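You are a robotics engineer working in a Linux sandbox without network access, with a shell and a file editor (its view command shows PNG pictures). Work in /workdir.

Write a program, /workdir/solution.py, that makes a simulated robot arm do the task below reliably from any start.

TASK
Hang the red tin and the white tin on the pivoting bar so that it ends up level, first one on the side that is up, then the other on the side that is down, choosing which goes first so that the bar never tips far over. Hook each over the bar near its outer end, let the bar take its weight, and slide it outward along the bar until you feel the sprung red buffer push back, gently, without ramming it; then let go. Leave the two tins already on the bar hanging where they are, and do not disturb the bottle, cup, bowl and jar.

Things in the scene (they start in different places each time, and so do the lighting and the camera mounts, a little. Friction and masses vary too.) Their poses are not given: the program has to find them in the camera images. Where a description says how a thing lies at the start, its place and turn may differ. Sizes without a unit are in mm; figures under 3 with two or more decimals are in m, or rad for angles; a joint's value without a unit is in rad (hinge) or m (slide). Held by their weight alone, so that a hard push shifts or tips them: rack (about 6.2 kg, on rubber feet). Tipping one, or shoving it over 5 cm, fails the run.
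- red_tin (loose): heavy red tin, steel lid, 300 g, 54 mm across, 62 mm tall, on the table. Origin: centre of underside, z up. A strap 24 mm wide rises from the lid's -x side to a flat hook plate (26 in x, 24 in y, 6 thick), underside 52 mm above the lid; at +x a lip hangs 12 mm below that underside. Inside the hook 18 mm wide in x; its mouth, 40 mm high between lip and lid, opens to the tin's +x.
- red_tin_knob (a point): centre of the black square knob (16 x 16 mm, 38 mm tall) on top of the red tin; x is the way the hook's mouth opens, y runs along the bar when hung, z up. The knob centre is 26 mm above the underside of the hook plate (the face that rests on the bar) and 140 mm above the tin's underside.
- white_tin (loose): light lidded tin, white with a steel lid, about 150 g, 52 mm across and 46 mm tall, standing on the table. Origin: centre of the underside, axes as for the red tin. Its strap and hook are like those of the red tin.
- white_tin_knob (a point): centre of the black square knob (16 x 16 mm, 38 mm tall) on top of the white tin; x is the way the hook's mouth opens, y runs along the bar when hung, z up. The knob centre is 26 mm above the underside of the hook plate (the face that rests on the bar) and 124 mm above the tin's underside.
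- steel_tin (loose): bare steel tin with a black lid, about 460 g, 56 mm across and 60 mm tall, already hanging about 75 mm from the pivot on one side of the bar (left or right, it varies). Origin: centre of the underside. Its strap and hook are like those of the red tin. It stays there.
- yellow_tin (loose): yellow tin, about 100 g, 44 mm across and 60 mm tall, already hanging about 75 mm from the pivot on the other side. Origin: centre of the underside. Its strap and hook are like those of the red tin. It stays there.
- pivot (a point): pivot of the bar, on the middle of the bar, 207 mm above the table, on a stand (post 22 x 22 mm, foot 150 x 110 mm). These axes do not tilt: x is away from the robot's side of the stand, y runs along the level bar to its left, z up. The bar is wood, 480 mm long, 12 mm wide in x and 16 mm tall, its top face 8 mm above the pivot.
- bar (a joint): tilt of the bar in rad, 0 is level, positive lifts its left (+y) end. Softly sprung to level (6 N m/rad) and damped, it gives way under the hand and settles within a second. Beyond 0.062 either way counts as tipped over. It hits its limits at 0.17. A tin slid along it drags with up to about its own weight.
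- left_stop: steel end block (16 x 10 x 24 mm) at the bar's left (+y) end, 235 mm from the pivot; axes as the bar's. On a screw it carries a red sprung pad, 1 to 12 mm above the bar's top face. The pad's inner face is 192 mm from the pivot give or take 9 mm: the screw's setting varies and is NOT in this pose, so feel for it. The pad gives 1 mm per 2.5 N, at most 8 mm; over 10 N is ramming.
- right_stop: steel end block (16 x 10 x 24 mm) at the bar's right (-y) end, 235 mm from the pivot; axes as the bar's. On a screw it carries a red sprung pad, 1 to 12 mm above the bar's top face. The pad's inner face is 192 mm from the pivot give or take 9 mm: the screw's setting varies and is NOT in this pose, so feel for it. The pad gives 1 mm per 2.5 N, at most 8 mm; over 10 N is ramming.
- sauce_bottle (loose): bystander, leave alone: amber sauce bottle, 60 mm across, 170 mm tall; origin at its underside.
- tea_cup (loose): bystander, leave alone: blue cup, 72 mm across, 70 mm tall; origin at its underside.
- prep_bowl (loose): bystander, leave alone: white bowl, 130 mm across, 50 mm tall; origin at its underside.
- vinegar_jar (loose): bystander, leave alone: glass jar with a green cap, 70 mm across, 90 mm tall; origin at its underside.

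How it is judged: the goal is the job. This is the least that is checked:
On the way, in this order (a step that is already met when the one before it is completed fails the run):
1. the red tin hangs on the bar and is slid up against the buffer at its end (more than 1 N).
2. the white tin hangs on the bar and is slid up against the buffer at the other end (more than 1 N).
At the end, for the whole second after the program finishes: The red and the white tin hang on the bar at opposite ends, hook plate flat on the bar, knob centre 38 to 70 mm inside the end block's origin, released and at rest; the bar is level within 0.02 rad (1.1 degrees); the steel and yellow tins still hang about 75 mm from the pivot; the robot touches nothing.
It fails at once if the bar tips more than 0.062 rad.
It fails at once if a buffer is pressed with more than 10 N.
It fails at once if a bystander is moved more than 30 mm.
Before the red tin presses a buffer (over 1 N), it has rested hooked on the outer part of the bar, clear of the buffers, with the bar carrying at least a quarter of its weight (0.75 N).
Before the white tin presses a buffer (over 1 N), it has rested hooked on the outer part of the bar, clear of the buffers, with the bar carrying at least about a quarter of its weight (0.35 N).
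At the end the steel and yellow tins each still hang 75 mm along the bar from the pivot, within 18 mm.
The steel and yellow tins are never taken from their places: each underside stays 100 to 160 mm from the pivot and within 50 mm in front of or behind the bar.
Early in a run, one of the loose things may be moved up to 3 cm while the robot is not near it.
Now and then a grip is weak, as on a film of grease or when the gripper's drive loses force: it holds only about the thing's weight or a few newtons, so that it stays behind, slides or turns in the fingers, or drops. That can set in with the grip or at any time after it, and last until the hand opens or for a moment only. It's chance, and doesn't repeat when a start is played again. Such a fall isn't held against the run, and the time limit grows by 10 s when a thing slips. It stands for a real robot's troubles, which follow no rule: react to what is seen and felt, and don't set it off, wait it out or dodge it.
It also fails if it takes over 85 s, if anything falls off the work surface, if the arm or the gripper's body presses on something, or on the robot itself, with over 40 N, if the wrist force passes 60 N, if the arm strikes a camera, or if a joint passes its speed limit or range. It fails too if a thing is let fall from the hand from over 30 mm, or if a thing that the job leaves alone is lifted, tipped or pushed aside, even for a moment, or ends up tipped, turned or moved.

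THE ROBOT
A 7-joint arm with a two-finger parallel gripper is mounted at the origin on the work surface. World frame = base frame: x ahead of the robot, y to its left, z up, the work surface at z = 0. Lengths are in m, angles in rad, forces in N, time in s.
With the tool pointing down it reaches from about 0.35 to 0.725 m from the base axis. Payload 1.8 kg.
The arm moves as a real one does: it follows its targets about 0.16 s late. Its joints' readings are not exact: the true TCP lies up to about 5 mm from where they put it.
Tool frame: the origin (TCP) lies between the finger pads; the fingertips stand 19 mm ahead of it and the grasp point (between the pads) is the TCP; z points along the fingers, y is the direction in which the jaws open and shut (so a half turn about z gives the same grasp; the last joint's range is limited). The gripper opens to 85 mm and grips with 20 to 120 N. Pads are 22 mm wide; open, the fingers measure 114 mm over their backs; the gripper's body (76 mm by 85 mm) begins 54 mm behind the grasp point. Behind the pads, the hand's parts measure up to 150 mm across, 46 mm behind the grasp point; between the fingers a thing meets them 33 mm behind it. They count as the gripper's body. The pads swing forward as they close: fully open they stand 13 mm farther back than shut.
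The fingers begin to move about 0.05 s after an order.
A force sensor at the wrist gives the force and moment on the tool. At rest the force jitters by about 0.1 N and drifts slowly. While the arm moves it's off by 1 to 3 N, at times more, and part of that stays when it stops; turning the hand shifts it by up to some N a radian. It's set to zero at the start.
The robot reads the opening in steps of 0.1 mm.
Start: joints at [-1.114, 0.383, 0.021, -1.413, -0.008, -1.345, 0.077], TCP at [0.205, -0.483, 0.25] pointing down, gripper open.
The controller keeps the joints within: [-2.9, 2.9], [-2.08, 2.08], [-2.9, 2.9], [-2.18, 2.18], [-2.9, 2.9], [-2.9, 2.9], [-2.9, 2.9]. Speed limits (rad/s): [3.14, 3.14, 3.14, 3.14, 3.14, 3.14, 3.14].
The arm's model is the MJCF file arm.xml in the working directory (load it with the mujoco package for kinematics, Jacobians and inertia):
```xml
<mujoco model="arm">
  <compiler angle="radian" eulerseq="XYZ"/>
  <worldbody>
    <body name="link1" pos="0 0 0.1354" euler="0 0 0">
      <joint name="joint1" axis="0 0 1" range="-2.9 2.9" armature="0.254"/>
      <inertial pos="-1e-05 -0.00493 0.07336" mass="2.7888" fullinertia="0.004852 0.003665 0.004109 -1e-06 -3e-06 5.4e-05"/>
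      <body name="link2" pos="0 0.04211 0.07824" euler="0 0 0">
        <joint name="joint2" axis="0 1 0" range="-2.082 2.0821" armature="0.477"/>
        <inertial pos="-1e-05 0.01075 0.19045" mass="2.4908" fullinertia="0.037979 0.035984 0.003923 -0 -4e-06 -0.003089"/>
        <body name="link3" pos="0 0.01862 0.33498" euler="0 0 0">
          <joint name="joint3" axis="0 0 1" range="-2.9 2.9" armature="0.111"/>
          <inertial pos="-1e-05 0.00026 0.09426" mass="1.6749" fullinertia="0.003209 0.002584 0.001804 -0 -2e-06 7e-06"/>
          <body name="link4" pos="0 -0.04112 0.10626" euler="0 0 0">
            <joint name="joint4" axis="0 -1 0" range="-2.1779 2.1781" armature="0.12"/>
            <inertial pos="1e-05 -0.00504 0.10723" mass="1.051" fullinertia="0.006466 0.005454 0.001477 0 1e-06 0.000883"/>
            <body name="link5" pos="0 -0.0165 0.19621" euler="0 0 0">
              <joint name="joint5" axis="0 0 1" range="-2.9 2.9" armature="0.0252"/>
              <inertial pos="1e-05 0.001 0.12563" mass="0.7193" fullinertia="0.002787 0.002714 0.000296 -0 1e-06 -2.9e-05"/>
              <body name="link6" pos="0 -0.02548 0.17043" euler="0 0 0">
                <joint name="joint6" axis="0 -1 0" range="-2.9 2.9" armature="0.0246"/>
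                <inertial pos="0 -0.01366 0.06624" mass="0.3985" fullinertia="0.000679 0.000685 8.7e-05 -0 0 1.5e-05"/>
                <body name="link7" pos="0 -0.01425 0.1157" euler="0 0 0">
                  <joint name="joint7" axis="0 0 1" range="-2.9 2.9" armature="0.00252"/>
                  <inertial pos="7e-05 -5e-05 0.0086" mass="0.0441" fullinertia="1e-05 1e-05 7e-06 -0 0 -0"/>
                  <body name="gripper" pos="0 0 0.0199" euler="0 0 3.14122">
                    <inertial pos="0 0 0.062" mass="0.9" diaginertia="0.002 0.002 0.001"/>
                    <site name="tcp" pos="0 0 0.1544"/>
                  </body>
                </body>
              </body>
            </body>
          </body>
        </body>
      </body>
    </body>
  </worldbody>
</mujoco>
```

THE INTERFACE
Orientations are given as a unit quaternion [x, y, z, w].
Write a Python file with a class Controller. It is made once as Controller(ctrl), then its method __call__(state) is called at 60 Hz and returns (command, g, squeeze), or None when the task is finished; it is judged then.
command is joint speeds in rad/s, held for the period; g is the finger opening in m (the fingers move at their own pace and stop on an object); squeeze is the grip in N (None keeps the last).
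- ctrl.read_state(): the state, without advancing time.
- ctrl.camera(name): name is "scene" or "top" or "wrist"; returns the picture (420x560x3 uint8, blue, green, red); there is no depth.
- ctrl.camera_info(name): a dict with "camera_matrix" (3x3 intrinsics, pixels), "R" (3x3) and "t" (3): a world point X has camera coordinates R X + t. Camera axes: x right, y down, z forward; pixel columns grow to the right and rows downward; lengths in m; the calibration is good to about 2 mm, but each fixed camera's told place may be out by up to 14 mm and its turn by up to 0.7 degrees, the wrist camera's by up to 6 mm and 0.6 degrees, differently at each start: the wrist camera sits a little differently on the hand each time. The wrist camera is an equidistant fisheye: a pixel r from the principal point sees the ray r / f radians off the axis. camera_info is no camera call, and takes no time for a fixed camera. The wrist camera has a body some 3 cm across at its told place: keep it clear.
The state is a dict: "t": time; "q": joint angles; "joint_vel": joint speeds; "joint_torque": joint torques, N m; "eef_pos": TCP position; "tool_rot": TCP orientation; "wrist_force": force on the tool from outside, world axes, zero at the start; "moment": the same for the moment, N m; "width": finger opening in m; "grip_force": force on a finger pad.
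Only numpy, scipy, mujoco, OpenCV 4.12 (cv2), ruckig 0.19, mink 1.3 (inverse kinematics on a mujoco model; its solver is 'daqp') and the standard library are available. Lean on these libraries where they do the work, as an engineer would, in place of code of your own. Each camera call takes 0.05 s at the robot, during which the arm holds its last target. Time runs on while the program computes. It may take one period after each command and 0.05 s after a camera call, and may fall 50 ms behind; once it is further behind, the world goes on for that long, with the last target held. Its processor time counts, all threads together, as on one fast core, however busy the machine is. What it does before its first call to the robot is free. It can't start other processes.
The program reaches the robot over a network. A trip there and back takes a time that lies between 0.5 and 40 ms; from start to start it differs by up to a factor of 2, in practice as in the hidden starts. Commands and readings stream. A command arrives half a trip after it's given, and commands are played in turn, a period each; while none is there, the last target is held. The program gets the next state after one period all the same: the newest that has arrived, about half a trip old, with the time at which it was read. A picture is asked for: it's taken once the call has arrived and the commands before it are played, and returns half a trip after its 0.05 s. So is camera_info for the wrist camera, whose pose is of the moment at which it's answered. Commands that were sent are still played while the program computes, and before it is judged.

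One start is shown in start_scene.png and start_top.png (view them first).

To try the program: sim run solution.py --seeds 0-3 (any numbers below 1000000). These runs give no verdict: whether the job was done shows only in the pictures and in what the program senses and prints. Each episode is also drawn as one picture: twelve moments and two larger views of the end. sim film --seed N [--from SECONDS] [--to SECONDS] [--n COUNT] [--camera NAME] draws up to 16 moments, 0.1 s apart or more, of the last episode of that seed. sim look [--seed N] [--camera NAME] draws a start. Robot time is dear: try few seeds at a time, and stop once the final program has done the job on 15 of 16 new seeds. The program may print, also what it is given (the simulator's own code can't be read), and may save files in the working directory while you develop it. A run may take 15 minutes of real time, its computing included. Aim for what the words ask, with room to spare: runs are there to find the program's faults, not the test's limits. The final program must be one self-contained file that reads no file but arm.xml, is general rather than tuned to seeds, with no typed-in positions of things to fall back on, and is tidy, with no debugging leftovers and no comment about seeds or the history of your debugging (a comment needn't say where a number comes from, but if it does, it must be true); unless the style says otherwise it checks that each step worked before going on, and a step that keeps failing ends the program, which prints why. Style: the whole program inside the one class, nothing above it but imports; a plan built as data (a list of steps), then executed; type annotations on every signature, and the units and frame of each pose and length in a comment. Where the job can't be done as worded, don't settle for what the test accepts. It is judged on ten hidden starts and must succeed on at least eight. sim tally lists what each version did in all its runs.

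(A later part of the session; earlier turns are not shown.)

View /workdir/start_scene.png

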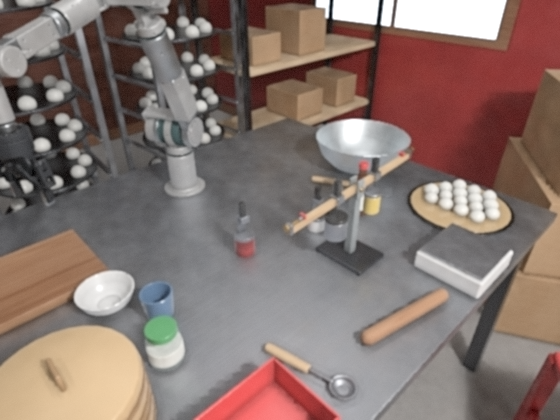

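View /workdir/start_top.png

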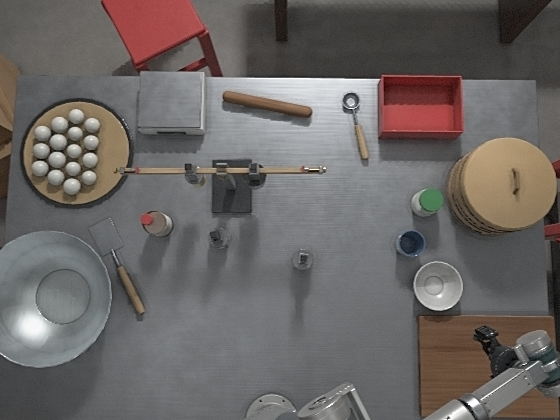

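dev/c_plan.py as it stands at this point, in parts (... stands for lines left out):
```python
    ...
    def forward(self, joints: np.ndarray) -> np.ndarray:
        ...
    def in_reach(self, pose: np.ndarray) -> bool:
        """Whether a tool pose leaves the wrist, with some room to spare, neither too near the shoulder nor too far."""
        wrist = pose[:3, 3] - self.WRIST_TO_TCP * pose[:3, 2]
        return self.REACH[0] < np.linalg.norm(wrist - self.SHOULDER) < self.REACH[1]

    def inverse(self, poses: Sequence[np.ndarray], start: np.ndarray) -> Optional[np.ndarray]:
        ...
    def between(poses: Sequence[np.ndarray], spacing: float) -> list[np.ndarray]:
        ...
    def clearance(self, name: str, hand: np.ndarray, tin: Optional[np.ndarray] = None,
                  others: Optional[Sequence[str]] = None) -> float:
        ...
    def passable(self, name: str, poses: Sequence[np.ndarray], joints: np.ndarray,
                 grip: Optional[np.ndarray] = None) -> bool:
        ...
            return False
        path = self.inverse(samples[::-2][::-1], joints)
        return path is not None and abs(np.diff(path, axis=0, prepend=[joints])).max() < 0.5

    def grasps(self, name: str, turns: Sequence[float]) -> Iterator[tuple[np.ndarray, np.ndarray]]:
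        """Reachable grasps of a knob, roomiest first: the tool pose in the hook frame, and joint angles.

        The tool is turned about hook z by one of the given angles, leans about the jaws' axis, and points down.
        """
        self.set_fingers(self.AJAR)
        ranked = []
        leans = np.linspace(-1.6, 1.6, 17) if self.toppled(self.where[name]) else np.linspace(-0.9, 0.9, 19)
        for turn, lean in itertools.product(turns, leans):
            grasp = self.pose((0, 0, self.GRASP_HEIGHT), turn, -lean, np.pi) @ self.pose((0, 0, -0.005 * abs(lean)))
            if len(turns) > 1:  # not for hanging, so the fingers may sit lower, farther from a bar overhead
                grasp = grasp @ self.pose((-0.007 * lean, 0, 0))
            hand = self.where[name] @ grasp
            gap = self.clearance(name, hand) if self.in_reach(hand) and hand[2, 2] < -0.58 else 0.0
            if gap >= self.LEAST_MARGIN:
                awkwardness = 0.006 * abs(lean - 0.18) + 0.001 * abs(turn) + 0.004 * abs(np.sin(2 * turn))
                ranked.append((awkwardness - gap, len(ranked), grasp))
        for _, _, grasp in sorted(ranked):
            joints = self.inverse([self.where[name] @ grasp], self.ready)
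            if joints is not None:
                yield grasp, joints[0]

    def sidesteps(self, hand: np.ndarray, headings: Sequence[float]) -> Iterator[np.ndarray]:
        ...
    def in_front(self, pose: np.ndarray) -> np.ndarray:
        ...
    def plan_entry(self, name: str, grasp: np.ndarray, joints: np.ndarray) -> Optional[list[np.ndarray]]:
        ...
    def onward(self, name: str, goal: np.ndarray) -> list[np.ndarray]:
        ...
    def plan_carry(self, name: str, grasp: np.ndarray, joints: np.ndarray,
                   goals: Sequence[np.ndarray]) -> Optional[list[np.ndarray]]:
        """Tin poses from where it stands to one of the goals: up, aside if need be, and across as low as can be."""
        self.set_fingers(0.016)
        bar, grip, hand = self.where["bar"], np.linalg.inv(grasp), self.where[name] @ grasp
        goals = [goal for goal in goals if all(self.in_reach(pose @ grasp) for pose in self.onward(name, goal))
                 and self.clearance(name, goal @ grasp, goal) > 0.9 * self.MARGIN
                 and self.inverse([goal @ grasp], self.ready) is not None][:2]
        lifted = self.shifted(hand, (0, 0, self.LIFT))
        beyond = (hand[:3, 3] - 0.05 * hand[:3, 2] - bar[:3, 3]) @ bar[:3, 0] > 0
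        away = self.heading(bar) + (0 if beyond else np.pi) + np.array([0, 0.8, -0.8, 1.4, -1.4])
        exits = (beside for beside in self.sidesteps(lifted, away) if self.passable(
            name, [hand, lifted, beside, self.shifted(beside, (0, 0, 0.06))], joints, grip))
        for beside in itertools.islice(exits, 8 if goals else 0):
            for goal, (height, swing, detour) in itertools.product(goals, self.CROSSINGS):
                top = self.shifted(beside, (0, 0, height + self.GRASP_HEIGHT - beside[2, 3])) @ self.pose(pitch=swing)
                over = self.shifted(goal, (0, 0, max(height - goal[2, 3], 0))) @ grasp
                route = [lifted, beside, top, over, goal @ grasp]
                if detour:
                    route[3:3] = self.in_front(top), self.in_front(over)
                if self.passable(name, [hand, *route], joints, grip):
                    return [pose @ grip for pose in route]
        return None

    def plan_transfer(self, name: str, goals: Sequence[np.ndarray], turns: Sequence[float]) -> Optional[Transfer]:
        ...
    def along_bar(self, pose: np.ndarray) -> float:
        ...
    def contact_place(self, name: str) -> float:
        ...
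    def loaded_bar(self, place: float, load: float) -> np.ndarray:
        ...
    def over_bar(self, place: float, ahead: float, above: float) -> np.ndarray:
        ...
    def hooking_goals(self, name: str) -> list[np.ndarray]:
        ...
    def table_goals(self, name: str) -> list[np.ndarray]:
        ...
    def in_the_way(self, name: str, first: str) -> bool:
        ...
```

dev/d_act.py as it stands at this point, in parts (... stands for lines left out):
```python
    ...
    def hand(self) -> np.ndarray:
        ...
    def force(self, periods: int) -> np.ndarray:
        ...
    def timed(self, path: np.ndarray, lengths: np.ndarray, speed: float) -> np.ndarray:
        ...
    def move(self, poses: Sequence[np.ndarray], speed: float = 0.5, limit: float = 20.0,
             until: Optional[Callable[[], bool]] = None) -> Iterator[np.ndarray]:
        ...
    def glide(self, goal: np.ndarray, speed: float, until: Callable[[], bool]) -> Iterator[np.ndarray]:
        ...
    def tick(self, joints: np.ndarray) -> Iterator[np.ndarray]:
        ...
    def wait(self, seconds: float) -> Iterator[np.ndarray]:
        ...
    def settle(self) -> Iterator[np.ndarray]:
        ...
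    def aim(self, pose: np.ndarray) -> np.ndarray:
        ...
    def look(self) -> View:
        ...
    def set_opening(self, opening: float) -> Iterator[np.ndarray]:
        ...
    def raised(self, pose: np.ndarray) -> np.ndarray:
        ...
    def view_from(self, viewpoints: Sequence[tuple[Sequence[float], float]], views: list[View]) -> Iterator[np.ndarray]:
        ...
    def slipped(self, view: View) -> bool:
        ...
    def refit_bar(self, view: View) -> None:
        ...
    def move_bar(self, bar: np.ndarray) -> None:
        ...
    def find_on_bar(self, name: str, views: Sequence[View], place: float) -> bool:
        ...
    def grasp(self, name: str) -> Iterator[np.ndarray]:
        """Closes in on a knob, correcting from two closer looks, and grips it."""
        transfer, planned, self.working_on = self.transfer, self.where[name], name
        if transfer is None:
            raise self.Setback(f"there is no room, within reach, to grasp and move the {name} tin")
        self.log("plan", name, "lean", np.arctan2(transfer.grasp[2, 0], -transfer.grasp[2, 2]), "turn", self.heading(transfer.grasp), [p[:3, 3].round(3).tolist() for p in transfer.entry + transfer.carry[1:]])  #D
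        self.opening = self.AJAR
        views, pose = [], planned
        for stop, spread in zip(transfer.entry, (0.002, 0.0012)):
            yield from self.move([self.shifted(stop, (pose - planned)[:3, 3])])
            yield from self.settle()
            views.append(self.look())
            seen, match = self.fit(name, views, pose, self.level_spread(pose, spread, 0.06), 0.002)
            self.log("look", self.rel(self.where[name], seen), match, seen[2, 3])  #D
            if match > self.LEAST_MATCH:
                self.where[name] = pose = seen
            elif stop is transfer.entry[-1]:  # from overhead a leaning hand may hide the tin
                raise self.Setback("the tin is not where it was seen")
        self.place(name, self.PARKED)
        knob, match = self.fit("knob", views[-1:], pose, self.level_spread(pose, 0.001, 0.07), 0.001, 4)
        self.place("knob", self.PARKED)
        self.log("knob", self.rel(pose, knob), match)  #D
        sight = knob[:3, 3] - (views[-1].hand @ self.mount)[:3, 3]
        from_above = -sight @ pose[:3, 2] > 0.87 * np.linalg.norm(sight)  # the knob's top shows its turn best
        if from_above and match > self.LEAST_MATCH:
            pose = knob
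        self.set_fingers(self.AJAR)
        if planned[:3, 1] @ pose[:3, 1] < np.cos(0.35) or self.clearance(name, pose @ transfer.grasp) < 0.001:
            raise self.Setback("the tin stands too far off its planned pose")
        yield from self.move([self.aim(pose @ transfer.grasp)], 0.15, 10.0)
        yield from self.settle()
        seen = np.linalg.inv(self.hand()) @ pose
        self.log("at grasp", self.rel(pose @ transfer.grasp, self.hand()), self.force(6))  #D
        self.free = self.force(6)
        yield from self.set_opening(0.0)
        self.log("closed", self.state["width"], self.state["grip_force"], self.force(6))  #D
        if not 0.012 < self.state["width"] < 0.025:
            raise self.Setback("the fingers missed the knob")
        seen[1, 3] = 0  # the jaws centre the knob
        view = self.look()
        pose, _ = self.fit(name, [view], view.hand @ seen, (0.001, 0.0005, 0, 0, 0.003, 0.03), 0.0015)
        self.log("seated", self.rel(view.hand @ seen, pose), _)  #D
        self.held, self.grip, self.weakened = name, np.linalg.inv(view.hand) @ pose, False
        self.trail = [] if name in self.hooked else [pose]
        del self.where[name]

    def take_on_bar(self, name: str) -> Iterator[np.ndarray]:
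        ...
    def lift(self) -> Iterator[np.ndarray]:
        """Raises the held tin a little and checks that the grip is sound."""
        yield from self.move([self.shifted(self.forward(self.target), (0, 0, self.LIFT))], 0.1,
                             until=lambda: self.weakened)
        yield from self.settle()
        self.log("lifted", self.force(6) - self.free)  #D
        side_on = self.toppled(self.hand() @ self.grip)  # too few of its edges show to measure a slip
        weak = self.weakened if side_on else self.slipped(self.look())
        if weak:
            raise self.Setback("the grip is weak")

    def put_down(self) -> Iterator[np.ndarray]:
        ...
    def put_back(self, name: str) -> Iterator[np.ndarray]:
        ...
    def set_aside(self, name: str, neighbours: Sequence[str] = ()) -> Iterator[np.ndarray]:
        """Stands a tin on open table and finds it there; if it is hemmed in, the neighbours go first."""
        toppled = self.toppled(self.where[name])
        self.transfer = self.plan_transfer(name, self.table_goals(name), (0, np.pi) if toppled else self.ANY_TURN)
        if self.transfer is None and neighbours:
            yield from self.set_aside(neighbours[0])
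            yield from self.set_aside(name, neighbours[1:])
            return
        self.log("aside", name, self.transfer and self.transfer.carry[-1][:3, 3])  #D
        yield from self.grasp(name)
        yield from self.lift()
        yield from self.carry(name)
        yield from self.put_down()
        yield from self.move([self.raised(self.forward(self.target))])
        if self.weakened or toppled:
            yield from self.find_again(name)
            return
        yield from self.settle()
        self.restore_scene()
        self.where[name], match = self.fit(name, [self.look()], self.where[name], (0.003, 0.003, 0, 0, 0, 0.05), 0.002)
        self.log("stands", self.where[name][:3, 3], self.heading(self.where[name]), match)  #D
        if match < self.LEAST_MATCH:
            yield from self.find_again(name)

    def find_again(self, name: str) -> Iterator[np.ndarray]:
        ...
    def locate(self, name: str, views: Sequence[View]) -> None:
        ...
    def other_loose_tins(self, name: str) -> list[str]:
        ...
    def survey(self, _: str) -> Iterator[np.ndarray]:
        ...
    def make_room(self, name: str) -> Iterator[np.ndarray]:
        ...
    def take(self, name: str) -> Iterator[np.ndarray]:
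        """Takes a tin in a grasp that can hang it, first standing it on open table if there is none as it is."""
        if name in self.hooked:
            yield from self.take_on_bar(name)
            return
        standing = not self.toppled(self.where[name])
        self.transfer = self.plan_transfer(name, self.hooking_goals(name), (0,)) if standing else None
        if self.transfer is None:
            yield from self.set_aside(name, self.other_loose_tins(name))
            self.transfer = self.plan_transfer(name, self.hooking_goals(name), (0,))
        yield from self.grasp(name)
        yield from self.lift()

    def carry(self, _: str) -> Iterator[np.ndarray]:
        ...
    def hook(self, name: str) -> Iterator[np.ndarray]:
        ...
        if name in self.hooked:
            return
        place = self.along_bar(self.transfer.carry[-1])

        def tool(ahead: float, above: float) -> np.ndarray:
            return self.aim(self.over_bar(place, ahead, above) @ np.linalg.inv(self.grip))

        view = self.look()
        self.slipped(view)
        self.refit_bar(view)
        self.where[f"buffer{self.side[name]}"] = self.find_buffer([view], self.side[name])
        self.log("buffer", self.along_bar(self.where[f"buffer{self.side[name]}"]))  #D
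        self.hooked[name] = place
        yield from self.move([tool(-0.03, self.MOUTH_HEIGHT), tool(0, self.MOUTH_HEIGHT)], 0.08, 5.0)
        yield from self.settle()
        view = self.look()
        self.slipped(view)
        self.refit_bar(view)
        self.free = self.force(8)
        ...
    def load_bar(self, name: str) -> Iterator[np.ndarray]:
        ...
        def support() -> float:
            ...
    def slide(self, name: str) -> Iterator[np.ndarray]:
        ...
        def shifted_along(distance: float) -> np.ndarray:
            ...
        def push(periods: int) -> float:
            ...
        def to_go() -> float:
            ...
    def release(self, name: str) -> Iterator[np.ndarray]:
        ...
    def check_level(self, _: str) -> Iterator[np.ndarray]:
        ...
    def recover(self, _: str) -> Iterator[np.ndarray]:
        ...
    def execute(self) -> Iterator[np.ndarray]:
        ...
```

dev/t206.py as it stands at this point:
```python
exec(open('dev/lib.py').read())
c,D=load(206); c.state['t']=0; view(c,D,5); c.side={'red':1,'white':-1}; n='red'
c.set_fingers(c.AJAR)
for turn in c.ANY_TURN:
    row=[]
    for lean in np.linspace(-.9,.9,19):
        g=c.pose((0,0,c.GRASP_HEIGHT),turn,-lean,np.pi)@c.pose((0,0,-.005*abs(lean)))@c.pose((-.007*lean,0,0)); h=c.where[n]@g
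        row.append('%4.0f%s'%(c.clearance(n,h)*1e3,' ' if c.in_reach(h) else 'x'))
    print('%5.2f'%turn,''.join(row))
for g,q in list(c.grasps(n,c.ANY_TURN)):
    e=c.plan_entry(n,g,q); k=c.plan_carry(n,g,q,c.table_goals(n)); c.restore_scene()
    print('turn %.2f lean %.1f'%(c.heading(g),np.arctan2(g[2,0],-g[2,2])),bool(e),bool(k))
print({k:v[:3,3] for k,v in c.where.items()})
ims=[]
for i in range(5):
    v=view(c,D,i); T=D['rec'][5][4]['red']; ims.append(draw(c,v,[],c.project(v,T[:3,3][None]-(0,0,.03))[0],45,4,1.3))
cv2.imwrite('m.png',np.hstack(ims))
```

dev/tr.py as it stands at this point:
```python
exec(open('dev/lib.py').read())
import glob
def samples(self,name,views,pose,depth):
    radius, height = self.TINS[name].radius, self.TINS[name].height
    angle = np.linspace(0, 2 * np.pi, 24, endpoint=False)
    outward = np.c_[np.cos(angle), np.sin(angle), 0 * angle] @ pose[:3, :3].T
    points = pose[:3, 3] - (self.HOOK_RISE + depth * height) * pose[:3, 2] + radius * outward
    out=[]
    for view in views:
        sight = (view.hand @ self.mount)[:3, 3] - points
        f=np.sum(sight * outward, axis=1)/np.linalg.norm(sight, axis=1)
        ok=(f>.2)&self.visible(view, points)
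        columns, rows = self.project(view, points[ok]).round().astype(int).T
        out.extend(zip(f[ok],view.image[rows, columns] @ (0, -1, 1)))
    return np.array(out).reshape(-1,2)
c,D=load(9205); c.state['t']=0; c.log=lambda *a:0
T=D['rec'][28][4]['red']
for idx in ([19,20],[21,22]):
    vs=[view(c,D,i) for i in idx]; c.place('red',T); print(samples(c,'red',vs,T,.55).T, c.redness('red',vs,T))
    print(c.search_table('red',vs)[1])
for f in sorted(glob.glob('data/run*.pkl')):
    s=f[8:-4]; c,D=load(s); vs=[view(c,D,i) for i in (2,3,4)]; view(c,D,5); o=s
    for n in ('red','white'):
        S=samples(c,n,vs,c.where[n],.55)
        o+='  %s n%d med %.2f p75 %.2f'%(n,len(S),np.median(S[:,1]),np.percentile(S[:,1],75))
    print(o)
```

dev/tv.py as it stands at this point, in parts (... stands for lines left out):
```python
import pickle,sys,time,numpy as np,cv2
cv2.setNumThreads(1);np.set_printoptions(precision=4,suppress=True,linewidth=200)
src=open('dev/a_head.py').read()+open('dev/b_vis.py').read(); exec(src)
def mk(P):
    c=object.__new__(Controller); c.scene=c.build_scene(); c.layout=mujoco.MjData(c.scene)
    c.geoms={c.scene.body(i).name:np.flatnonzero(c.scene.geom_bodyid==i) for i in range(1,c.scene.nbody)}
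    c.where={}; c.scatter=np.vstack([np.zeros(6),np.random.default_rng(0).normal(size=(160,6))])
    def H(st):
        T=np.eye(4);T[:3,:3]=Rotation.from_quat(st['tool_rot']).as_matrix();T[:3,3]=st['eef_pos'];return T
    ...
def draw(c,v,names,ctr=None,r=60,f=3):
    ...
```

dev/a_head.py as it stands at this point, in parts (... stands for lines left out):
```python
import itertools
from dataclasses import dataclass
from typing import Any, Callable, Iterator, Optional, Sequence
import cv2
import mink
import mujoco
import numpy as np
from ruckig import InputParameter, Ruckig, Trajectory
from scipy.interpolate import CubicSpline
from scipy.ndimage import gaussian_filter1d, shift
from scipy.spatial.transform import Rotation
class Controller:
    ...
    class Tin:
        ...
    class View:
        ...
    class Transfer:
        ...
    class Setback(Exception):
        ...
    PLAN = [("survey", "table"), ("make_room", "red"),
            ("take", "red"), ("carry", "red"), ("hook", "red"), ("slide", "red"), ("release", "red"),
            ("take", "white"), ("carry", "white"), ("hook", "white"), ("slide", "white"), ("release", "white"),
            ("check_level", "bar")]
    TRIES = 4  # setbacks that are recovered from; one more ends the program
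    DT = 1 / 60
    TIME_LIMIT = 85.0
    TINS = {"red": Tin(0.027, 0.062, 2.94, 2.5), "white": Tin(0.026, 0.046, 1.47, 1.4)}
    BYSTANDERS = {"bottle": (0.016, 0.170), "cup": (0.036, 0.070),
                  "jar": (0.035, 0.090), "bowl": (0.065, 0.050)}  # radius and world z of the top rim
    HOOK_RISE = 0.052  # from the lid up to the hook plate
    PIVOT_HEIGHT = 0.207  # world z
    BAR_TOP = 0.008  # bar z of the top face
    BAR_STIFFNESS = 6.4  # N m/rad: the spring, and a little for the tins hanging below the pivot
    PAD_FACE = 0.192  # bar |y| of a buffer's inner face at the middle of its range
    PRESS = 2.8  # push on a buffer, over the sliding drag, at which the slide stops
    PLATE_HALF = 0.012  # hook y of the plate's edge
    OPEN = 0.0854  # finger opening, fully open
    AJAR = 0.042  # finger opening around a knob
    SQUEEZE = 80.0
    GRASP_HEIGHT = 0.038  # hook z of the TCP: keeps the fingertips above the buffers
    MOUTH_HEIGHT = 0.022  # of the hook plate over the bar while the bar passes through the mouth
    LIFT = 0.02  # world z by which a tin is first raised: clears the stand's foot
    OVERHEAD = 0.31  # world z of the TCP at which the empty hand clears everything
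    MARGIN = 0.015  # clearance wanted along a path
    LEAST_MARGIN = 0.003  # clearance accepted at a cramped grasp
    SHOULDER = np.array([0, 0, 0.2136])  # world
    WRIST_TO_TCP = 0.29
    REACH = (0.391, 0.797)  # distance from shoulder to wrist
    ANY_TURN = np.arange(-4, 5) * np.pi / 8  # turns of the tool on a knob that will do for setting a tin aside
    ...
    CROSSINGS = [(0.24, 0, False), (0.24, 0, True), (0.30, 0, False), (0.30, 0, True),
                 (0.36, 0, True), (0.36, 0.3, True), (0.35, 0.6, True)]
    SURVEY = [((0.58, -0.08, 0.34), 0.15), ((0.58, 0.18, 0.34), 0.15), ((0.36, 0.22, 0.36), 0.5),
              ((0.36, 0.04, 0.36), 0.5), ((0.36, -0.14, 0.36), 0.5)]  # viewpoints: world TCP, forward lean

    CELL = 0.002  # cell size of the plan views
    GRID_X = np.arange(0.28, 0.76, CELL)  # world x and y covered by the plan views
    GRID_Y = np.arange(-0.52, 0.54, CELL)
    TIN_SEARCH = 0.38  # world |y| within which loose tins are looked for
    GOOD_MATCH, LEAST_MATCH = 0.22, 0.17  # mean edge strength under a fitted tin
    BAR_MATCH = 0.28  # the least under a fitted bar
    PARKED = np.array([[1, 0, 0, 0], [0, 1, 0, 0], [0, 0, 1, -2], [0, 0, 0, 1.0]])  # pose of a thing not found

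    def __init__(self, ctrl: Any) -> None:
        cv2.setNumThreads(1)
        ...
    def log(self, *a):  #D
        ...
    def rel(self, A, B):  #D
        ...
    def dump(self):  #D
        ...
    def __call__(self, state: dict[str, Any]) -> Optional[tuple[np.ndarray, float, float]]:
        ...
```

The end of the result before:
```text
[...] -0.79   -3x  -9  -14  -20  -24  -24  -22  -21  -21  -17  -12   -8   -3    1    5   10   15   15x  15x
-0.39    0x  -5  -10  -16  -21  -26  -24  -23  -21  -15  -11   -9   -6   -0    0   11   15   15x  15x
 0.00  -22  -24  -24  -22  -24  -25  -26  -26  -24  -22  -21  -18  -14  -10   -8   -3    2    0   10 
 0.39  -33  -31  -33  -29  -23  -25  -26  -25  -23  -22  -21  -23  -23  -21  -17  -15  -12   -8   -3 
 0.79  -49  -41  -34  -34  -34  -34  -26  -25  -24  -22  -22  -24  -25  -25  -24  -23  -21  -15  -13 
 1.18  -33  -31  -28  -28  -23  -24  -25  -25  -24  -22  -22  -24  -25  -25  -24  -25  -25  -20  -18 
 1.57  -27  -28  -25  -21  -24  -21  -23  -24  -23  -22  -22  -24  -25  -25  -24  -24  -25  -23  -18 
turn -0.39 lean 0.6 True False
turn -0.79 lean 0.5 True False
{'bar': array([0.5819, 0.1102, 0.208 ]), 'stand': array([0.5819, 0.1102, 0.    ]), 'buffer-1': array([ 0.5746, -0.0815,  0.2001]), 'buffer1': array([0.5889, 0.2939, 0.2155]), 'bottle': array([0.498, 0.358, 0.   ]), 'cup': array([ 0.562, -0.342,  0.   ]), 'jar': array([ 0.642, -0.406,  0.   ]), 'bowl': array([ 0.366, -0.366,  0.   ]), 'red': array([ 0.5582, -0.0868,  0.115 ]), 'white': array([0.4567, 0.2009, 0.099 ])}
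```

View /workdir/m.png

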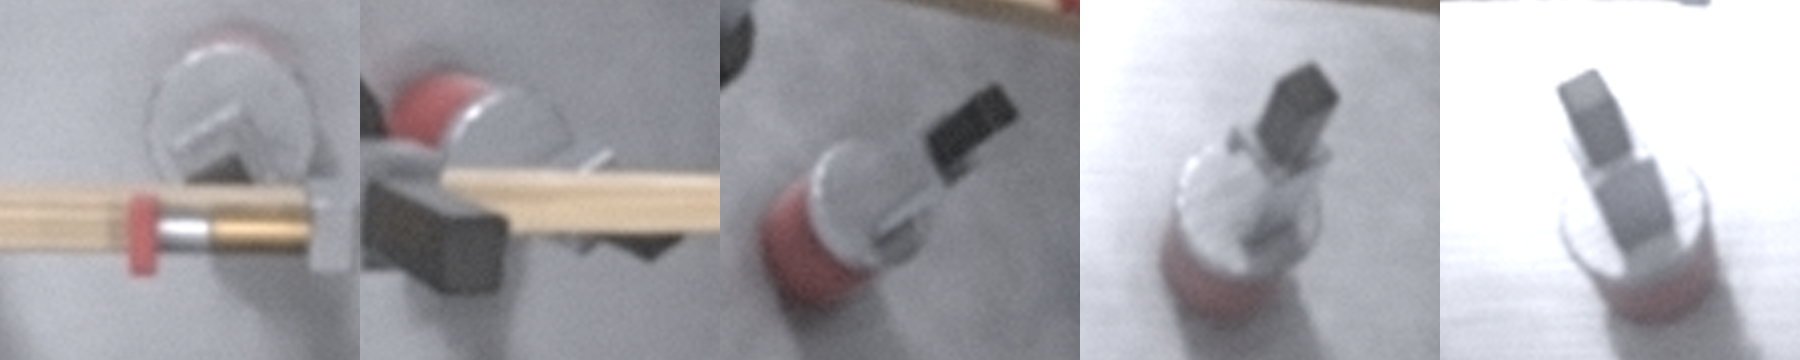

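```bash
cd /workdir; python - <<'P'
exec(open('dev/ed.py').read())
edit('dev/c_plan.py',[
('''        lifted = self.shifted(hand, (0, 0, self.LIFT))
''','''        lifts = [self.shifted(hand, (0, 0, rise)) for rise in (self.LIFT, 0.006)]  # there is less room under the bar
'''),
('''        exits = (beside for beside in self.sidesteps(lifted, away) if self.passable(
            name, [hand, lifted, beside, self.shifted(beside, (0, 0, 0.06))], joints, grip))
        for beside in itertools''','''        exits = ((lifted, beside) for lifted in lifts for beside in self.sidesteps(lifts[0], away)
                 if self.passable(name, [hand, lifted, beside, self.shifted(beside, (0, 0, 0.06))], joints, grip))
        for lifted, beside in itertools''')])
edit('dev/d_act.py',[
('''        yield from self.move([self.shifted(self.forward(self.target), (0, 0, self.LIFT))], 0.1,
                             until=lambda: self.weakened)
''','''        lifted = self.shifted(self.forward(self.target), (0, 0, self.transfer.carry[0][2, 3] - self.trail[0][2, 3]))
        yield from self.move([lifted], 0.1, until=lambda: self.weakened)
'''),
('''        if self.transfer is None and neighbours:
            yield from self.set_aside(neighbours[0])
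            yield from self.set_aside(name, neighbours[1:])
            return
''','''        if self.transfer is None:
            for other in neighbours:
                if np.linalg.norm((self.where[other] - self.where[name])[:2, 3]) < 0.2:
                    yield from self.set_aside(other)
                    yield from self.set_aside(name)
                    return
'''),
('if it is hemmed in, the neighbours go first.','if it is hemmed in, a close neighbour goes first.')])
P
python dev/t206.py | sed -n 10,14p; python dev/tp.py near 150 | cut -c1-120 | grep -E "NONE|Counter"
cat > dev/tm2.py <<'P'
exec(open('dev/lib.py').read())
import glob
for f in sorted(glob.glob('data/run*.pkl')):
    s=f[8:-4]
    if len(s)>3: continue
    c,D=load(s); R=D['rec']
    for i in range(5,len(R)-2):
        if R[i][2]>.03 and R[i][2]<.05 and R[i+1][2]<.03 and R[i+1][5] is None:
            n=R[i+2][5]
            if n is None: continue
            vs=[view(c,D,i-1),view(c,D,i)]; T=R[i+1][4][n]
            turns=[T@c.pose(yaw=k*np.pi/2) for k in range(4)]
            e=[[c.strap_evidence(n,v,t) for t in turns] for v in vs]
            m=[c.fit(n,vs[1:],t,(.0005,.0005,0,0,0,.02),.002,1)[1] for t in turns]
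            print(s,n,np.round(e[0]),np.round(e[1]),np.round(m,2))
P
python dev/tm2.py
```

```text
turn -0.39 lean 0.6 True True
turn -0.79 lean 0.5 True True
{'bar': array([0.5819, 0.1102, 0.208 ]), 'stand': array([0.5819, 0.1102, 0.    ]), 'buffer-1': array([ 0.5746, -0.0815,  0.2001]), 'buffer1': array([0.5889, 0.2939, 0.2155]), 'bottle': array([0.498, 0.358, 0.   ]), 'cup': array([ 0.562, -0.342,  0.   ]), 'jar': array([ 0.642, -0.406,  0.   ]), 'bowl': array([ 0.366, -0.366,  0.   ]), 'red': array([ 0.5582, -0.0868,  0.115 ]), 'white': array([0.4567, 0.2009, 0.099 ])}
NONE white piv 0.59 0.13 tin 0.57 -0.02 yaw 0.06 rel -0.001 -0.144 t 0.04 
NONE white piv 0.58 -0.10 tin 0.57 0.03 yaw 0.01 rel 0.001 0.133 t 0.04 
NONE white piv 0.61 -0.01 tin 0.60 0.15 yaw 0.35 rel 0.010 0.156 t 0.04 
NONE red piv 0.54 0.07 tin 0.54 -0.06 yaw 0.23 rel 0.007 -0.130 t 0.04 
NONE white piv 0.61 -0.10 tin 0.58 0.03 yaw -0.51 rel -0.017 0.132 t 0.10 
NONE red piv 0.51 0.08 tin 0.51 0.25 yaw -0.24 rel -0.007 0.170 t 0.07 
NONE red piv 0.59 -0.02 tin 0.60 0.11 yaw 0.25 rel 0.016 0.130 t 0.04 
NONE white piv 0.57 0.08 tin 0.58 0.22 yaw -0.41 rel -0.001 0.140 t 0.04 
NONE red piv 0.52 -0.06 tin 0.50 0.08 yaw -0.42 rel -0.013 0.144 t 0.05 
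NONE red piv 0.51 -0.09 tin 0.52 0.06 yaw -0.05 rel 0.001 0.150 t 0.12 
NONE white piv 0.58 -0.10 tin 0.61 0.07 yaw 0.50 rel 0.005 0.175 t 0.05 
NONE red piv 0.59 -0.03 tin 0.59 -0.19 yaw -0.05 rel -0.004 -0.165 t 0.06 
NONE red piv 0.59 0.13 tin 0.61 -0.04 yaw 0.07 rel 0.017 -0.178 t 0.07 
NONE white piv 0.59 -0.08 tin 0.56 0.04 yaw 0.51 rel -0.022 0.116 t 0.06 
NONE white piv 0.57 -0.07 tin 0.54 -0.19 yaw 0.47 rel -0.023 -0.116 t 0.05 
NONE white piv 0.58 -0.03 tin 0.59 0.16 yaw 0.35 rel -0.004 0.184 t 0.06 
NONE red piv 0.63 -0.04 tin 0.61 0.08 yaw 0.15 rel -0.013 0.121 t 0.05 
NONE red piv 0.55 -0.03 tin 0.53 -0.16 yaw 0.03 rel -0.018 -0.125 t 0.05 
Counter({'direct': 106, 'aside': 26, 'NONE': 18})
100 red [ 7.  3.  0. -3.] [11.  2. -4. -4.] [0.33 0.26 0.29 0.27]
100 white [6. 9. 0. 3.] [ 7. -2. -9. -9.] [0.3  0.26 0.27 0.26]
101 red [ 5. 10.  2. -1.] [12.  4. -1. -2.] [0.29 0.27 0.26 0.29]
101 white [6. 5. 4. 0.] [12. -5.  1. -7.] [0.32 0.28 0.3  0.29]
102 red [-2. 12.  2.  3.] [20.  2.  8. 10.] [0.31 0.27 0.31 0.3 ]
102 white [4. 6. 4. 3.] [ 7.  2.  6. -1.] [0.3  0.24 0.26 0.25]
103 red [ 10.  -6. -16.  -5.] [ 37. -16. -14.  -3.] [0.35 0.25 0.26 0.26]
103 red [ 5. -0.  5. -0.] [12. -5.  6. -3.] [0.36 0.3  0.34 0.31]
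103 white [4. 6. 2. 0.] [10. -2.  9.  8.] [0.35 0.28 0.33 0.3 ]
104 red [7. 8. 6. 1.] [11.  2.  2. -1.] [0.36 0.29 0.32 0.29]
104 white [5. 5. 5. 2.] [10.  5. -0. -1.] [0.3  0.25 0.27 0.26]
105 red [ 8.  9.  2. -1.] [15.  9. -4. -3.] [0.38 0.34 0.33 0.35]
105 white [4. 5. 2. 1.] [11.  9. -8. -1.] [0.32 0.26 0.28 0.28]
11 red [ 10.  -2.  -7. -11.] [ 26.  -5. -18. -23.] [0.36 0.28 0.28 0.27]
11 white [ 5.  5. -1. -0.] [ -1.  -6. -10.  -1.] [0.27 0.21 0.25 0.23]
15 red [ 8.  8.  0. -0.] [ 4. -4. -5. -4.] [0.35 0.31 0.32 0.33]
15 red [ 8.  5. -3.  0.] [ 9. -1. -3. -4.] [0.36 0.32 0.33 0.34]
15 white [ 5.  6. -1. -1.] [ 1.  1. -5. -6.] [0.21 0.19 0.2  0.2 ]
18 red [ 7.  4. -1.  2.] [ 3. -4. -1.  1.] [0.26 0.21 0.23 0.23]
18 red [ 6.  4. -4.  1.] [ 7. -2.  3. -0.] [0.24 0.2  0.23 0.21]
18 white [ 6. 10.  2.  3.] [ 9.  5.  3. -4.] [0.3  0.26 0.27 0.28]
19 red [0. 1. 8. 0.] [ 5. 20.  6.  8.] [0.29 0.24 0.26 0.24]
19 white [ 7. 11.  8.  1.] [12.  8.  4.  0.] [0.31 0.26 0.27 0.28]
19 white [7. 8. 7. 1.] [14. 12.  8. -1.] [0.33 0.28 0.28 0.28]
206 white [3. 6. 1. 2.] [10.  7.  1. -1.] [0.24 0.22 0.21 0.22]
21 red [ 7. 13.  4.  4.] [12.  1. -5. -5.] [0.33 0.28 0.29 0.29]
21 white [8. 9. 0. 2.] [15.  7. -2. -1.] [0.34 0.28 0.29 0.29]
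27 white [0. 8. 8. 0.] [ 7.  3. 17.  8.] [0.26 0.23 0.24 0.27]
27 white [0. 7. 8. 0.] [ 3. -4.  8.  8.] [0.29 0.25 0.27 0.29]
27 white [0. 8. 8. 0.] [ 4.  4. 14.  8.] [0.27 0.26 0.27 0.3 ]
27 red [  8.  -7.  -8. -10.] [ 24. -12. -16. -21.] [0.38 0.29 0.32 0.29]
27 white [3. 4. 4. 1.] [12.  7.  8.  0.] [0.3  0.26 0.28 0.28]
29 red [ 6. -5. -9. -6.] [ 36.  -0. -25. -23.] [0.4  0.3  0.3  0.28]
29 white [6. 4. 3. 3.] [8. 7. 6. 1.] [0.32 0.26 0.29 0.28]
39 red [10. -2. -4. -5.] [ 26.   7.  -3. -18.] [0.4  0.35 0.35 0.35]
39 white [5. 5. 3. 1.] [10. -3. -2. -5.] [0.26 0.21 0.24 0.23]
4 white [ 5. -8. -4. -3.] [ 19. -14.  -7. -18.] [0.3  0.26 0.26 0.26]
4 red [4. 7. 5. 4.] [12.  5.  2.  4.] [0.28 0.24 0.24 0.24]
4 white [5. 7. 1. 2.] [ 6. -9. -8. -5.] [0.31 0.27 0.28 0.28]
41 white [0. 7. 7. 0.] [10.  7. 15.  8.] [0.27 0.24 0.24 0.26]
41 red [ 3.  3. -3. -1.] [ 6.  2. -7. -3.] [0.29 0.23 0.24 0.23]
41 white [3. 4. 1. 2.] [10.  4. -1. -5.] [0.3  0.23 0.26 0.23]
```

```bash
cd /workdir; python - <<'P'
exec(open('dev/ed.py').read())
edit('dev/c_plan.py',[
('''        leans = np.linspace(-1.6, 1.6, 17) if self.toppled(self.where[name]) else np.linspace(-0.9, 0.9, 19)
        for turn, lean in itertools.product(turns, leans):
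''','''        toppled, for_hanging = self.toppled(self.where[name]), len(turns) == 1
        steepest = 16 if toppled else 9 if for_hanging else 14
        for turn, lean in itertools.product(turns, 0.1 * np.arange(-steepest, steepest + 1)):
'''),
("if len(turns) > 1:  # not for hanging, so the fingers may sit lower","if not for_hanging:  # the fingers may sit lower"),
('''            gap = self.clearance(name, hand) if self.in_reach(hand) and hand[2, 2] < -0.58 else 0.0
''','''            grazes_table = toppled and hand[2, 2] > -0.58
            gap = self.clearance(name, hand) if self.in_reach(hand) and not grazes_table else 0.0
'''),
(", leans about the jaws' axis, and points down."," and leans about the jaws' axis."),
('''        """Whether a tool pose leaves the wrist, with some room to spare, neither too near the shoulder nor too far."""
        wrist = pose[:3, 3] - self.WRIST_TO_TCP * pose[:3, 2]
        return self.REACH[0] < np.linalg.norm(wrist - self.SHOULDER) < self.REACH[1]
''','''        """Whether a tool pose has the wrist at a workable distance from the shoulder, and not low over the clutter."""
        wrist = pose[:3, 3] - self.WRIST_TO_TCP * pose[:3, 2]
        return (self.REACH[0] < np.linalg.norm(wrist - self.SHOULDER) < self.REACH[1]
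                and (abs(wrist[1]) < self.OPEN_TABLE or wrist[2] > self.OVERHEAD))
''')])
edit('dev/d_act.py',[("side_on = self.toppled(self.hand() @ self.grip)  # too few of its edges show to measure a slip","side_on = self.grip[2, 2] > -0.58  # then too few of the tin's edges show to measure a slip")])
edit('dev/a_head.py',[("    TIN_SEARCH = 0.38  # world |y| within which loose tins are looked for","    OPEN_TABLE = 0.38  # world |y| within which loose tins are looked for; beyond it there is clutter")])
P
sed -i 's/TIN_SEARCH/OPEN_TABLE/g' dev/[a-d]_*.py; python dev/tp.py near 150 | cut -c1-130 | grep -E "NONE|Counter|aside"
```

```bash
cd /workdir; cat > dev/tm2.py <<'P'
exec(open('dev/lib.py').read())
import glob
for f in sorted(glob.glob('data/run*.pkl')):
    s=f[8:-4]
    if len(s)>3: continue
    c,D=load(s); R=D['rec']
    for i in range(5,len(R)-2):
        if R[i][2]>.03 and R[i][2]<.05 and R[i+1][2]<.03 and R[i+1][5] is None:
            n=R[i+2][5]
            if n is None: continue
            v=view(c,D,i+1); T=v.hand@R[i+2][6]
            turns=[T@c.pose(yaw=k*np.pi/2) for k in range(4)]
            e=[c.strap_evidence(n,v,t) for t in turns]
            m=[c.fit(n,[v],t,(.0005,.0005,0,0,0,.02),.002,1)[1] for t in turns]
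            print(s,n,np.round(e),np.round(m,2), 'turn %.1f'%c.heading(np.linalg.inv(R[i+2][6])), '' if np.argmax(m)==0 else '<<<')
P
python dev/tm2.py
```

```text
NONE white piv 0.59 0.13 tin 0.57 -0.02 yaw 0.06 rel -0.001 -0.144 t 0.07 
NONE white piv 0.58 -0.10 tin 0.57 0.03 yaw 0.01 rel 0.001 0.133 t 0.09 
aside white piv 0.61 -0.01 tin 0.60 0.15 yaw 0.35 rel 0.010 0.156 t 0.14 lean 1.4 q -0.8 gap 0.015 z 0.25
aside red piv 0.55 0.08 tin 0.52 -0.18 yaw -0.38 rel -0.008 -0.270 t 0.09 lean 0.5 q 1.6 gap 0.015 z 0.24
aside white piv 0.61 0.03 tin 0.60 0.16 yaw 0.21 rel -0.028 0.128 t 0.22 lean 0.7 q -0.8 gap 0.011 z 0.24
aside red piv 0.50 0.09 tin 0.46 -0.14 yaw -0.14 rel -0.015 -0.239 t 0.14 lean 0.8 q 0.8 gap 0.015 z 0.24
aside white piv 0.60 -0.11 tin 0.59 0.10 yaw 0.23 rel 0.005 0.214 t 0.12 lean 1.0 q -1.6 gap 0.015 z 0.24
aside white piv 0.53 -0.01 tin 0.54 0.17 yaw -0.17 rel 0.008 0.180 t 0.25 lean -0.7 q 0.0 gap 0.015 z 0.36
aside red piv 0.56 -0.00 tin 0.56 0.22 yaw 0.45 rel 0.021 0.219 t 0.08 lean -0.6 q -0.0 gap 0.014 z 0.36
aside red piv 0.52 0.09 tin 0.55 -0.16 yaw -0.22 rel 0.016 -0.249 t 0.13 lean -0.6 q -0.0 gap 0.015 z 0.36
NONE red piv 0.54 0.07 tin 0.54 -0.06 yaw 0.23 rel 0.007 -0.130 t 0.06 
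aside white piv 0.54 -0.09 tin 0.53 0.17 yaw 0.52 rel -0.022 0.260 t 0.09 lean 0.6 q -1.6 gap 0.015 z 0.24
aside red piv 0.55 0.07 tin 0.57 0.22 yaw -0.06 rel 0.006 0.154 t 0.15 lean -0.6 q -0.0 gap 0.007 z 0.36
aside white piv 0.61 0.12 tin 0.59 -0.17 yaw -0.41 rel 0.019 -0.289 t 0.15 lean 0.3 q 1.6 gap 0.014 z 0.24
aside red piv 0.56 0.12 tin 0.58 -0.06 yaw -0.18 rel 0.006 -0.185 t 0.14 lean -0.7 q 0.4 gap 0.009 z 0.36
NONE white piv 0.61 -0.10 tin 0.58 0.03 yaw -0.51 rel -0.017 0.132 t 0.14 
NONE red piv 0.51 0.08 tin 0.51 0.25 yaw -0.24 rel -0.007 0.170 t 0.13 
NONE red piv 0.59 -0.02 tin 0.60 0.11 yaw 0.25 rel 0.016 0.130 t 0.06 
NONE white piv 0.57 0.08 tin 0.58 0.22 yaw -0.41 rel -0.001 0.140 t 0.06 
aside red piv 0.54 0.00 tin 0.56 -0.19 yaw -0.35 rel 0.026 -0.196 t 0.48 lean -0.6 q -0.0 gap 0.015 z 0.36
NONE red piv 0.52 -0.06 tin 0.50 0.08 yaw -0.42 rel -0.013 0.144 t 0.39 
aside white piv 0.52 0.03 tin 0.54 -0.16 yaw -0.53 rel 0.018 -0.189 t 0.12 lean -0.7 q 0.4 gap 0.015 z 0.36
aside red piv 0.51 -0.09 tin 0.52 0.06 yaw -0.05 rel 0.001 0.150 t 0.21 lean -1.0 q 0.4 gap 0.013 z 0.37
aside white piv 0.58 -0.10 tin 0.61 0.07 yaw 0.50 rel 0.005 0.175 t 0.15 lean -1.2 q 1.6 gap 0.015 z 0.25
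aside white piv 0.56 0.06 tin 0.58 -0.14 yaw 0.17 rel 0.039 -0.197 t 0.13 lean -0.4 q 0.0 gap 0.015 z 0.36
aside white piv 0.56 -0.07 tin 0.51 0.08 yaw 0.44 rel -0.028 0.148 t 0.08 lean 0.5 q -0.4 gap 0.011 z 0.24
aside white piv 0.58 -0.02 tin 0.57 0.11 yaw -0.36 rel -0.029 0.123 t 0.16 lean 1.2 q -0.8 gap 0.015 z 0.25
aside red piv 0.52 0.02 tin 0.50 0.21 yaw 0.08 rel -0.018 0.190 t 0.11 lean 0.5 q 0.0 gap 0.013 z 0.24
aside white piv 0.53 0.11 tin 0.47 -0.10 yaw 0.54 rel -0.031 -0.217 t 0.09 lean 0.5 q -0.4 gap 0.015 z 0.24
aside red piv 0.59 -0.03 tin 0.59 -0.19 yaw -0.05 rel -0.004 -0.165 t 0.21 lean 1.2 q 0.8 gap 0.012 z 0.25
aside red piv 0.55 -0.00 tin 0.60 0.17 yaw 0.30 rel 0.034 0.175 t 0.21 lean -0.4 q -0.4 gap 0.015 z 0.35
aside white piv 0.58 0.12 tin 0.60 -0.05 yaw 0.25 rel 0.023 -0.177 t 0.11 lean -0.6 q -0.0 gap 0.015 z 0.36
NONE red piv 0.59 0.13 tin 0.61 -0.04 yaw 0.07 rel 0.017 -0.178 t 0.11 
NONE white piv 0.59 -0.08 tin 0.56 0.04 yaw 0.51 rel -0.022 0.116 t 0.11 
aside white piv 0.65 0.06 tin 0.61 0.22 yaw -0.00 rel -0.017 0.161 t 0.33 lean 1.0 q 0.4 gap 0.006 z 0.24
NONE white piv 0.57 -0.07 tin 0.54 -0.19 yaw 0.47 rel -0.023 -0.116 t 0.06 
NONE white piv 0.58 -0.03 tin 0.59 0.16 yaw 0.35 rel -0.004 0.184 t 0.10 
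NONE red piv 0.63 -0.04 tin 0.61 0.08 yaw 0.15 rel -0.013 0.121 t 0.07 
aside red piv 0.51 -0.10 tin 0.55 0.08 yaw -0.31 rel 0.027 0.184 t 0.31 lean -0.5 q -0.0 gap 0.015 z 0.36
aside white piv 0.58 0.07 tin 0.61 0.21 yaw -0.60 rel 0.027 0.137 t 0.10 lean -0.4 q 0.8 gap 0.006 z 0.36
aside red piv 0.57 0.06 tin 0.57 -0.11 yaw 0.44 rel -0.017 -0.175 t 0.26 lean 0.6 q -0.4 gap 0.015 z 0.24
aside white piv 0.55 0.04 tin 0.55 -0.12 yaw 0.56 rel 0.016 -0.161 t 0.18 lean -0.7 q -0.8 gap 0.015 z 0.36
aside red piv 0.53 0.00 tin 0.53 0.19 yaw 0.29 rel 0.004 0.190 t 0.12 lean -0.9 q -0.4 gap 0.015 z 0.36
aside white piv 0.56 -0.10 tin 0.55 0.10 yaw 0.34 rel -0.020 0.196 t 0.27 lean 0.5 q -0.4 gap 0.013 z 0.24
aside red piv 0.53 0.04 tin 0.54 -0.13 yaw 0.10 rel 0.018 -0.171 t 0.11 lean -0.6 q -0.0 gap 0.015 z 0.35
aside red piv 0.55 -0.03 tin 0.53 -0.16 yaw 0.03 rel -0.018 -0.125 t 0.13 lean 1.2 q 0.8 gap 0.008 z 0.25
Counter({'direct': 104, 'aside': 33, 'NONE': 13})
```

```text
100 red [ 6. -1. -6. -8.] [0.37 0.29 0.3  0.29] turn -0.0 
100 white [  6. -11. -15. -15.] [0.32 0.26 0.27 0.27] turn -0.0 
101 red [ 0. -8. -3. -6.] [0.39 0.31 0.31 0.32] turn 0.0 
101 white [ 1. -7.  1. -8.] [0.32 0.28 0.29 0.29] turn -0.0 
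102 red [0. 0. 0. 0.] [0.34 0.3  0.34 0.3 ] turn 0.0 
102 white [ 0. -9.  1. -2.] [0.33 0.24 0.25 0.24] turn 0.0 
103 red [ 98. -42.   3.  39.] [0.37 0.22 0.27 0.26] turn 0.3 
103 red [  3. -11.   1. -10.] [0.39 0.27 0.33 0.29] turn 0.0 
103 white [ 0. -9.  9. 10.] [0.48 0.35 0.36 0.39] turn -0.0 
104 red [ 5. -4. -4. -4.] [0.36 0.27 0.3  0.28] turn -0.0 
104 white [ 5. -2. -0. -3.] [0.37 0.27 0.31 0.27] turn -0.0 
105 red [  0. -14.  -4.  -5.] [0.44 0.32 0.33 0.34] turn 0.0 
105 white [ 0.  1. -4. -7.] [0.39 0.3  0.32 0.31] turn -0.0 
11 red [ 58.  -1. -23. -23.] [0.36 0.28 0.27 0.27] turn -0.0 
11 white [  4.  -8. -12.  -6.] [0.29 0.25 0.24 0.26] turn -0.0 
15 red [  4.  -9. -11.  -6.] [0.42 0.31 0.34 0.32] turn -0.0 
15 red [  3. -11.  -9.  -5.] [0.42 0.31 0.34 0.31] turn -0.0 
15 white [  4. -16. -10. -10.] [0.27 0.19 0.23 0.22] turn -0.1 
18 red [ 4. -3. -8. -2.] [0.31 0.25 0.24 0.27] turn 0.0 
18 red [ 7. -1. -8. -3.] [0.27 0.24 0.22 0.26] turn 0.0 
18 white [ 0.  1.  8. -6.] [0.38 0.26 0.29 0.27] turn 0.0 
19 red [ 0. -3.  1.  1.] [0.3  0.22 0.21 0.21] turn -0.0 
19 white [ 5. -1.  2. -3.] [0.35 0.25 0.28 0.27] turn 0.0 
19 white [ 5. -8. -0. -3.] [0.35 0.26 0.27 0.26] turn 0.0 
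206 white [ 3.  6. -4. -4.] [0.31 0.22 0.26 0.22] turn -0.0 
21 red [ 4. -5. -4. -9.] [0.42 0.29 0.34 0.3 ] turn 0.0 
21 white [  4. -12.  -6.  -5.] [0.36 0.27 0.29 0.28] turn -0.0 
27 white [ 0.  5. 15.  9.] [0.43 0.32 0.34 0.34] turn -0.0 
27 white [ 0.  2. 13.  9.] [0.45 0.31 0.32 0.33] turn -0.0 
27 white [ 0.  2. 14. 10.] [0.47 0.32 0.35 0.35] turn 0.0 
27 red [  4. -12. -20. -25.] [0.34 0.26 0.28 0.25] turn 0.1 
27 white [ 0.  5.  3. -2.] [0.38 0.27 0.29 0.27] turn 0.1 
29 red [ 68.  -9. -61. -51.] [0.35 0.23 0.24 0.21] turn -0.2 
29 white [ 0.  7.  5. -8.] [0.42 0.28 0.31 0.27] turn 0.0 
39 red [ 33.   8.  -7. -30.] [0.39 0.33 0.34 0.31] turn -0.0 
39 white [ 0. -5. -3. -8.] [0.27 0.2  0.2  0.21] turn 0.1 
4 white [ 65.  -9. -42. -41.] [0.31 0.25 0.22 0.23] turn -0.4 
4 red [3. 3. 4. 4.] [0.33 0.25 0.27 0.24] turn -0.1 
4 white [  2. -13.  -4.  -4.] [0.39 0.31 0.31 0.31] turn -0.0 
41 white [ 0. -3.  2. -5.] [0.34 0.29 0.29 0.29] turn 0.4 
41 red [  3. -11. -16.  -5.] [0.33 0.25 0.26 0.26] turn -0.0 
41 white [  3. -13.  -9.  -8.] [0.39 0.28 0.32 0.28] turn -0.0
```

```bash
cd /workdir; python - <<'P'
exec(open('dev/ed.py').read())
edit('dev/d_act.py',[('''        view = self.look()
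        pose, _ = self.fit(name, [view], view.hand @ seen, (0.001, 0.0005, 0, 0, 0.003, 0.03), 0.0015)
        self.log("seated", self.rel(view.hand @ seen, pose), _)  #D
        self.held, self.grip, self.weakened = name, np.linalg.inv(view.hand) @ pose, False
        self.trail = [] if name in self.hooked else [pose]
        del self.where[name]
''','''        self.measure_grip(name, self.look(), seen)

    def measure_grip(self, name: str, view: View, guess: np.ndarray) -> None:
        """Notes how a tin just gripped sits, from a guess in the tool frame, and checks which way its mouth opens."""
        guess = view.hand @ guess
        pose, match = self.fit(name, [view], guess, (0.001, 0.0005, 0, 0, 0.003, 0.03), 0.0015)
        self.log("seated", self.rel(guess, pose), match)  #D
        other, other_match = max((self.fit(name, [view], pose @ self.pose(yaw=quarter * np.pi / 2),
                                           (0.0005, 0.0005, 0, 0, 0, 0.02), 0.0015, 2) for quarter in (1, 2, 3)),
                                 key=lambda result: result[1])
        self.log("other", other_match / match)  #D
        turned = other_match > 1.08 * match and name not in self.hooked and not self.toppled(pose)
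        self.held, self.grip, self.weakened = name, np.linalg.inv(view.hand) @ (other if turned else pose), False
        self.trail = [] if name in self.hooked else [view.hand @ self.grip]
        del self.where[name]
        if turned:
            raise self.Setback("the hook's mouth opens another way than was seen from afar")
''')])
P
cat > dev/tm2.py <<'P'
exec(open('dev/lib.py').read())
import glob
A=[]
for f in sorted(glob.glob('data/run*.pkl')):
    s=f[8:-4]
    if len(s)>3: continue
    c,D=load(s); R=D['rec']; out=[]; c.log=lambda *a: out.append(a[1]) if a[0]=='other' else 0
    for i in range(5,len(R)-2):
        if R[i][2]>.03 and R[i][2]<.05 and R[i+1][2]<.03 and R[i+1][5] is None:
            n=R[i+2][5]
            if n is None: continue
            out.clear(); ok=[]
            for k in range(4):
                v=view(c,D,i+1); t=time.process_time()
                try: c.measure_grip(n,v,R[i+2][6]@c.pose(yaw=k*np.pi/2))
                except c.Setback: pass
                ok.append(abs(c.heading(np.linalg.inv(c.grip)@R[i+2][6]))<.5); t=time.process_time()-t
            A.append(out[:]+ok)
A=np.array(A); print(np.sort(A[:,0]).round(2)); print(np.sort(A[:,1]).round(2)); print(A[:,4:].mean(0),t)
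P
python dev/tm2.py; python dev/tp.py near 150 > a.txt; sed 's/ or wrist\[2\] > self.OVERHEAD))/ or True))/' -i dev/c_plan.py; python dev/tp.py near 150 > b.txt; sed 's/ or True))/ or wrist[2] > self.OVERHEAD))/' -i dev/c_plan.py; diff <(cut -c1-66 a.txt) <(cut -c1-66 b.txt); grep -n "OPEN_TABLE or" dev/c_plan.py
```

```text
[0.68 0.73 0.78 0.78 0.78 0.78 0.79 0.8  0.8  0.8  0.8  0.8  0.81 0.81 0.81 0.81 0.81 0.81 0.82 0.82 0.82 0.82 0.83 0.84 0.84 0.85 0.85 0.85 0.85 0.86 0.87 0.87 0.87 0.87 0.88 0.88 0.89 0.89 0.91
 0.91 0.92 0.98]
[1.11 1.14 1.14 1.17 1.17 1.2  1.2  1.2  1.21 1.23 1.23 1.24 1.24 1.25 1.26 1.26 1.26 1.27 1.27 1.28 1.28 1.29 1.29 1.31 1.32 1.32 1.32 1.33 1.34 1.37 1.37 1.38 1.39 1.39 1.41 1.42 1.43 1.43 1.48
 1.49 1.5  1.74]
[1.     1.     0.9762 0.9524] 0.07070884100000008
34c34
< NONE white piv 0.59 -0.08 tin 0.56 0.04 yaw 0.51 rel -0.022 0.116 
---
> aside white piv 0.59 -0.08 tin 0.56 0.04 yaw 0.51 rel -0.022 0.116
36,37c36,37
< NONE white piv 0.57 -0.07 tin 0.54 -0.19 yaw 0.47 rel -0.023 -0.11
< NONE white piv 0.58 -0.03 tin 0.59 0.16 yaw 0.35 rel -0.004 0.184 
---
> aside white piv 0.57 -0.07 tin 0.54 -0.19 yaw 0.47 rel -0.023 -0.1
> aside white piv 0.58 -0.03 tin 0.59 0.16 yaw 0.35 rel -0.004 0.184
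47c47
< Counter({'direct': 104, 'aside': 33, 'NONE': 13})
---
> Counter({'direct': 104, 'aside': 36, 'NONE': 10})
12:                and (abs(wrist[1]) < self.OPEN_TABLE or wrist[2] > self.OVERHEAD))
```

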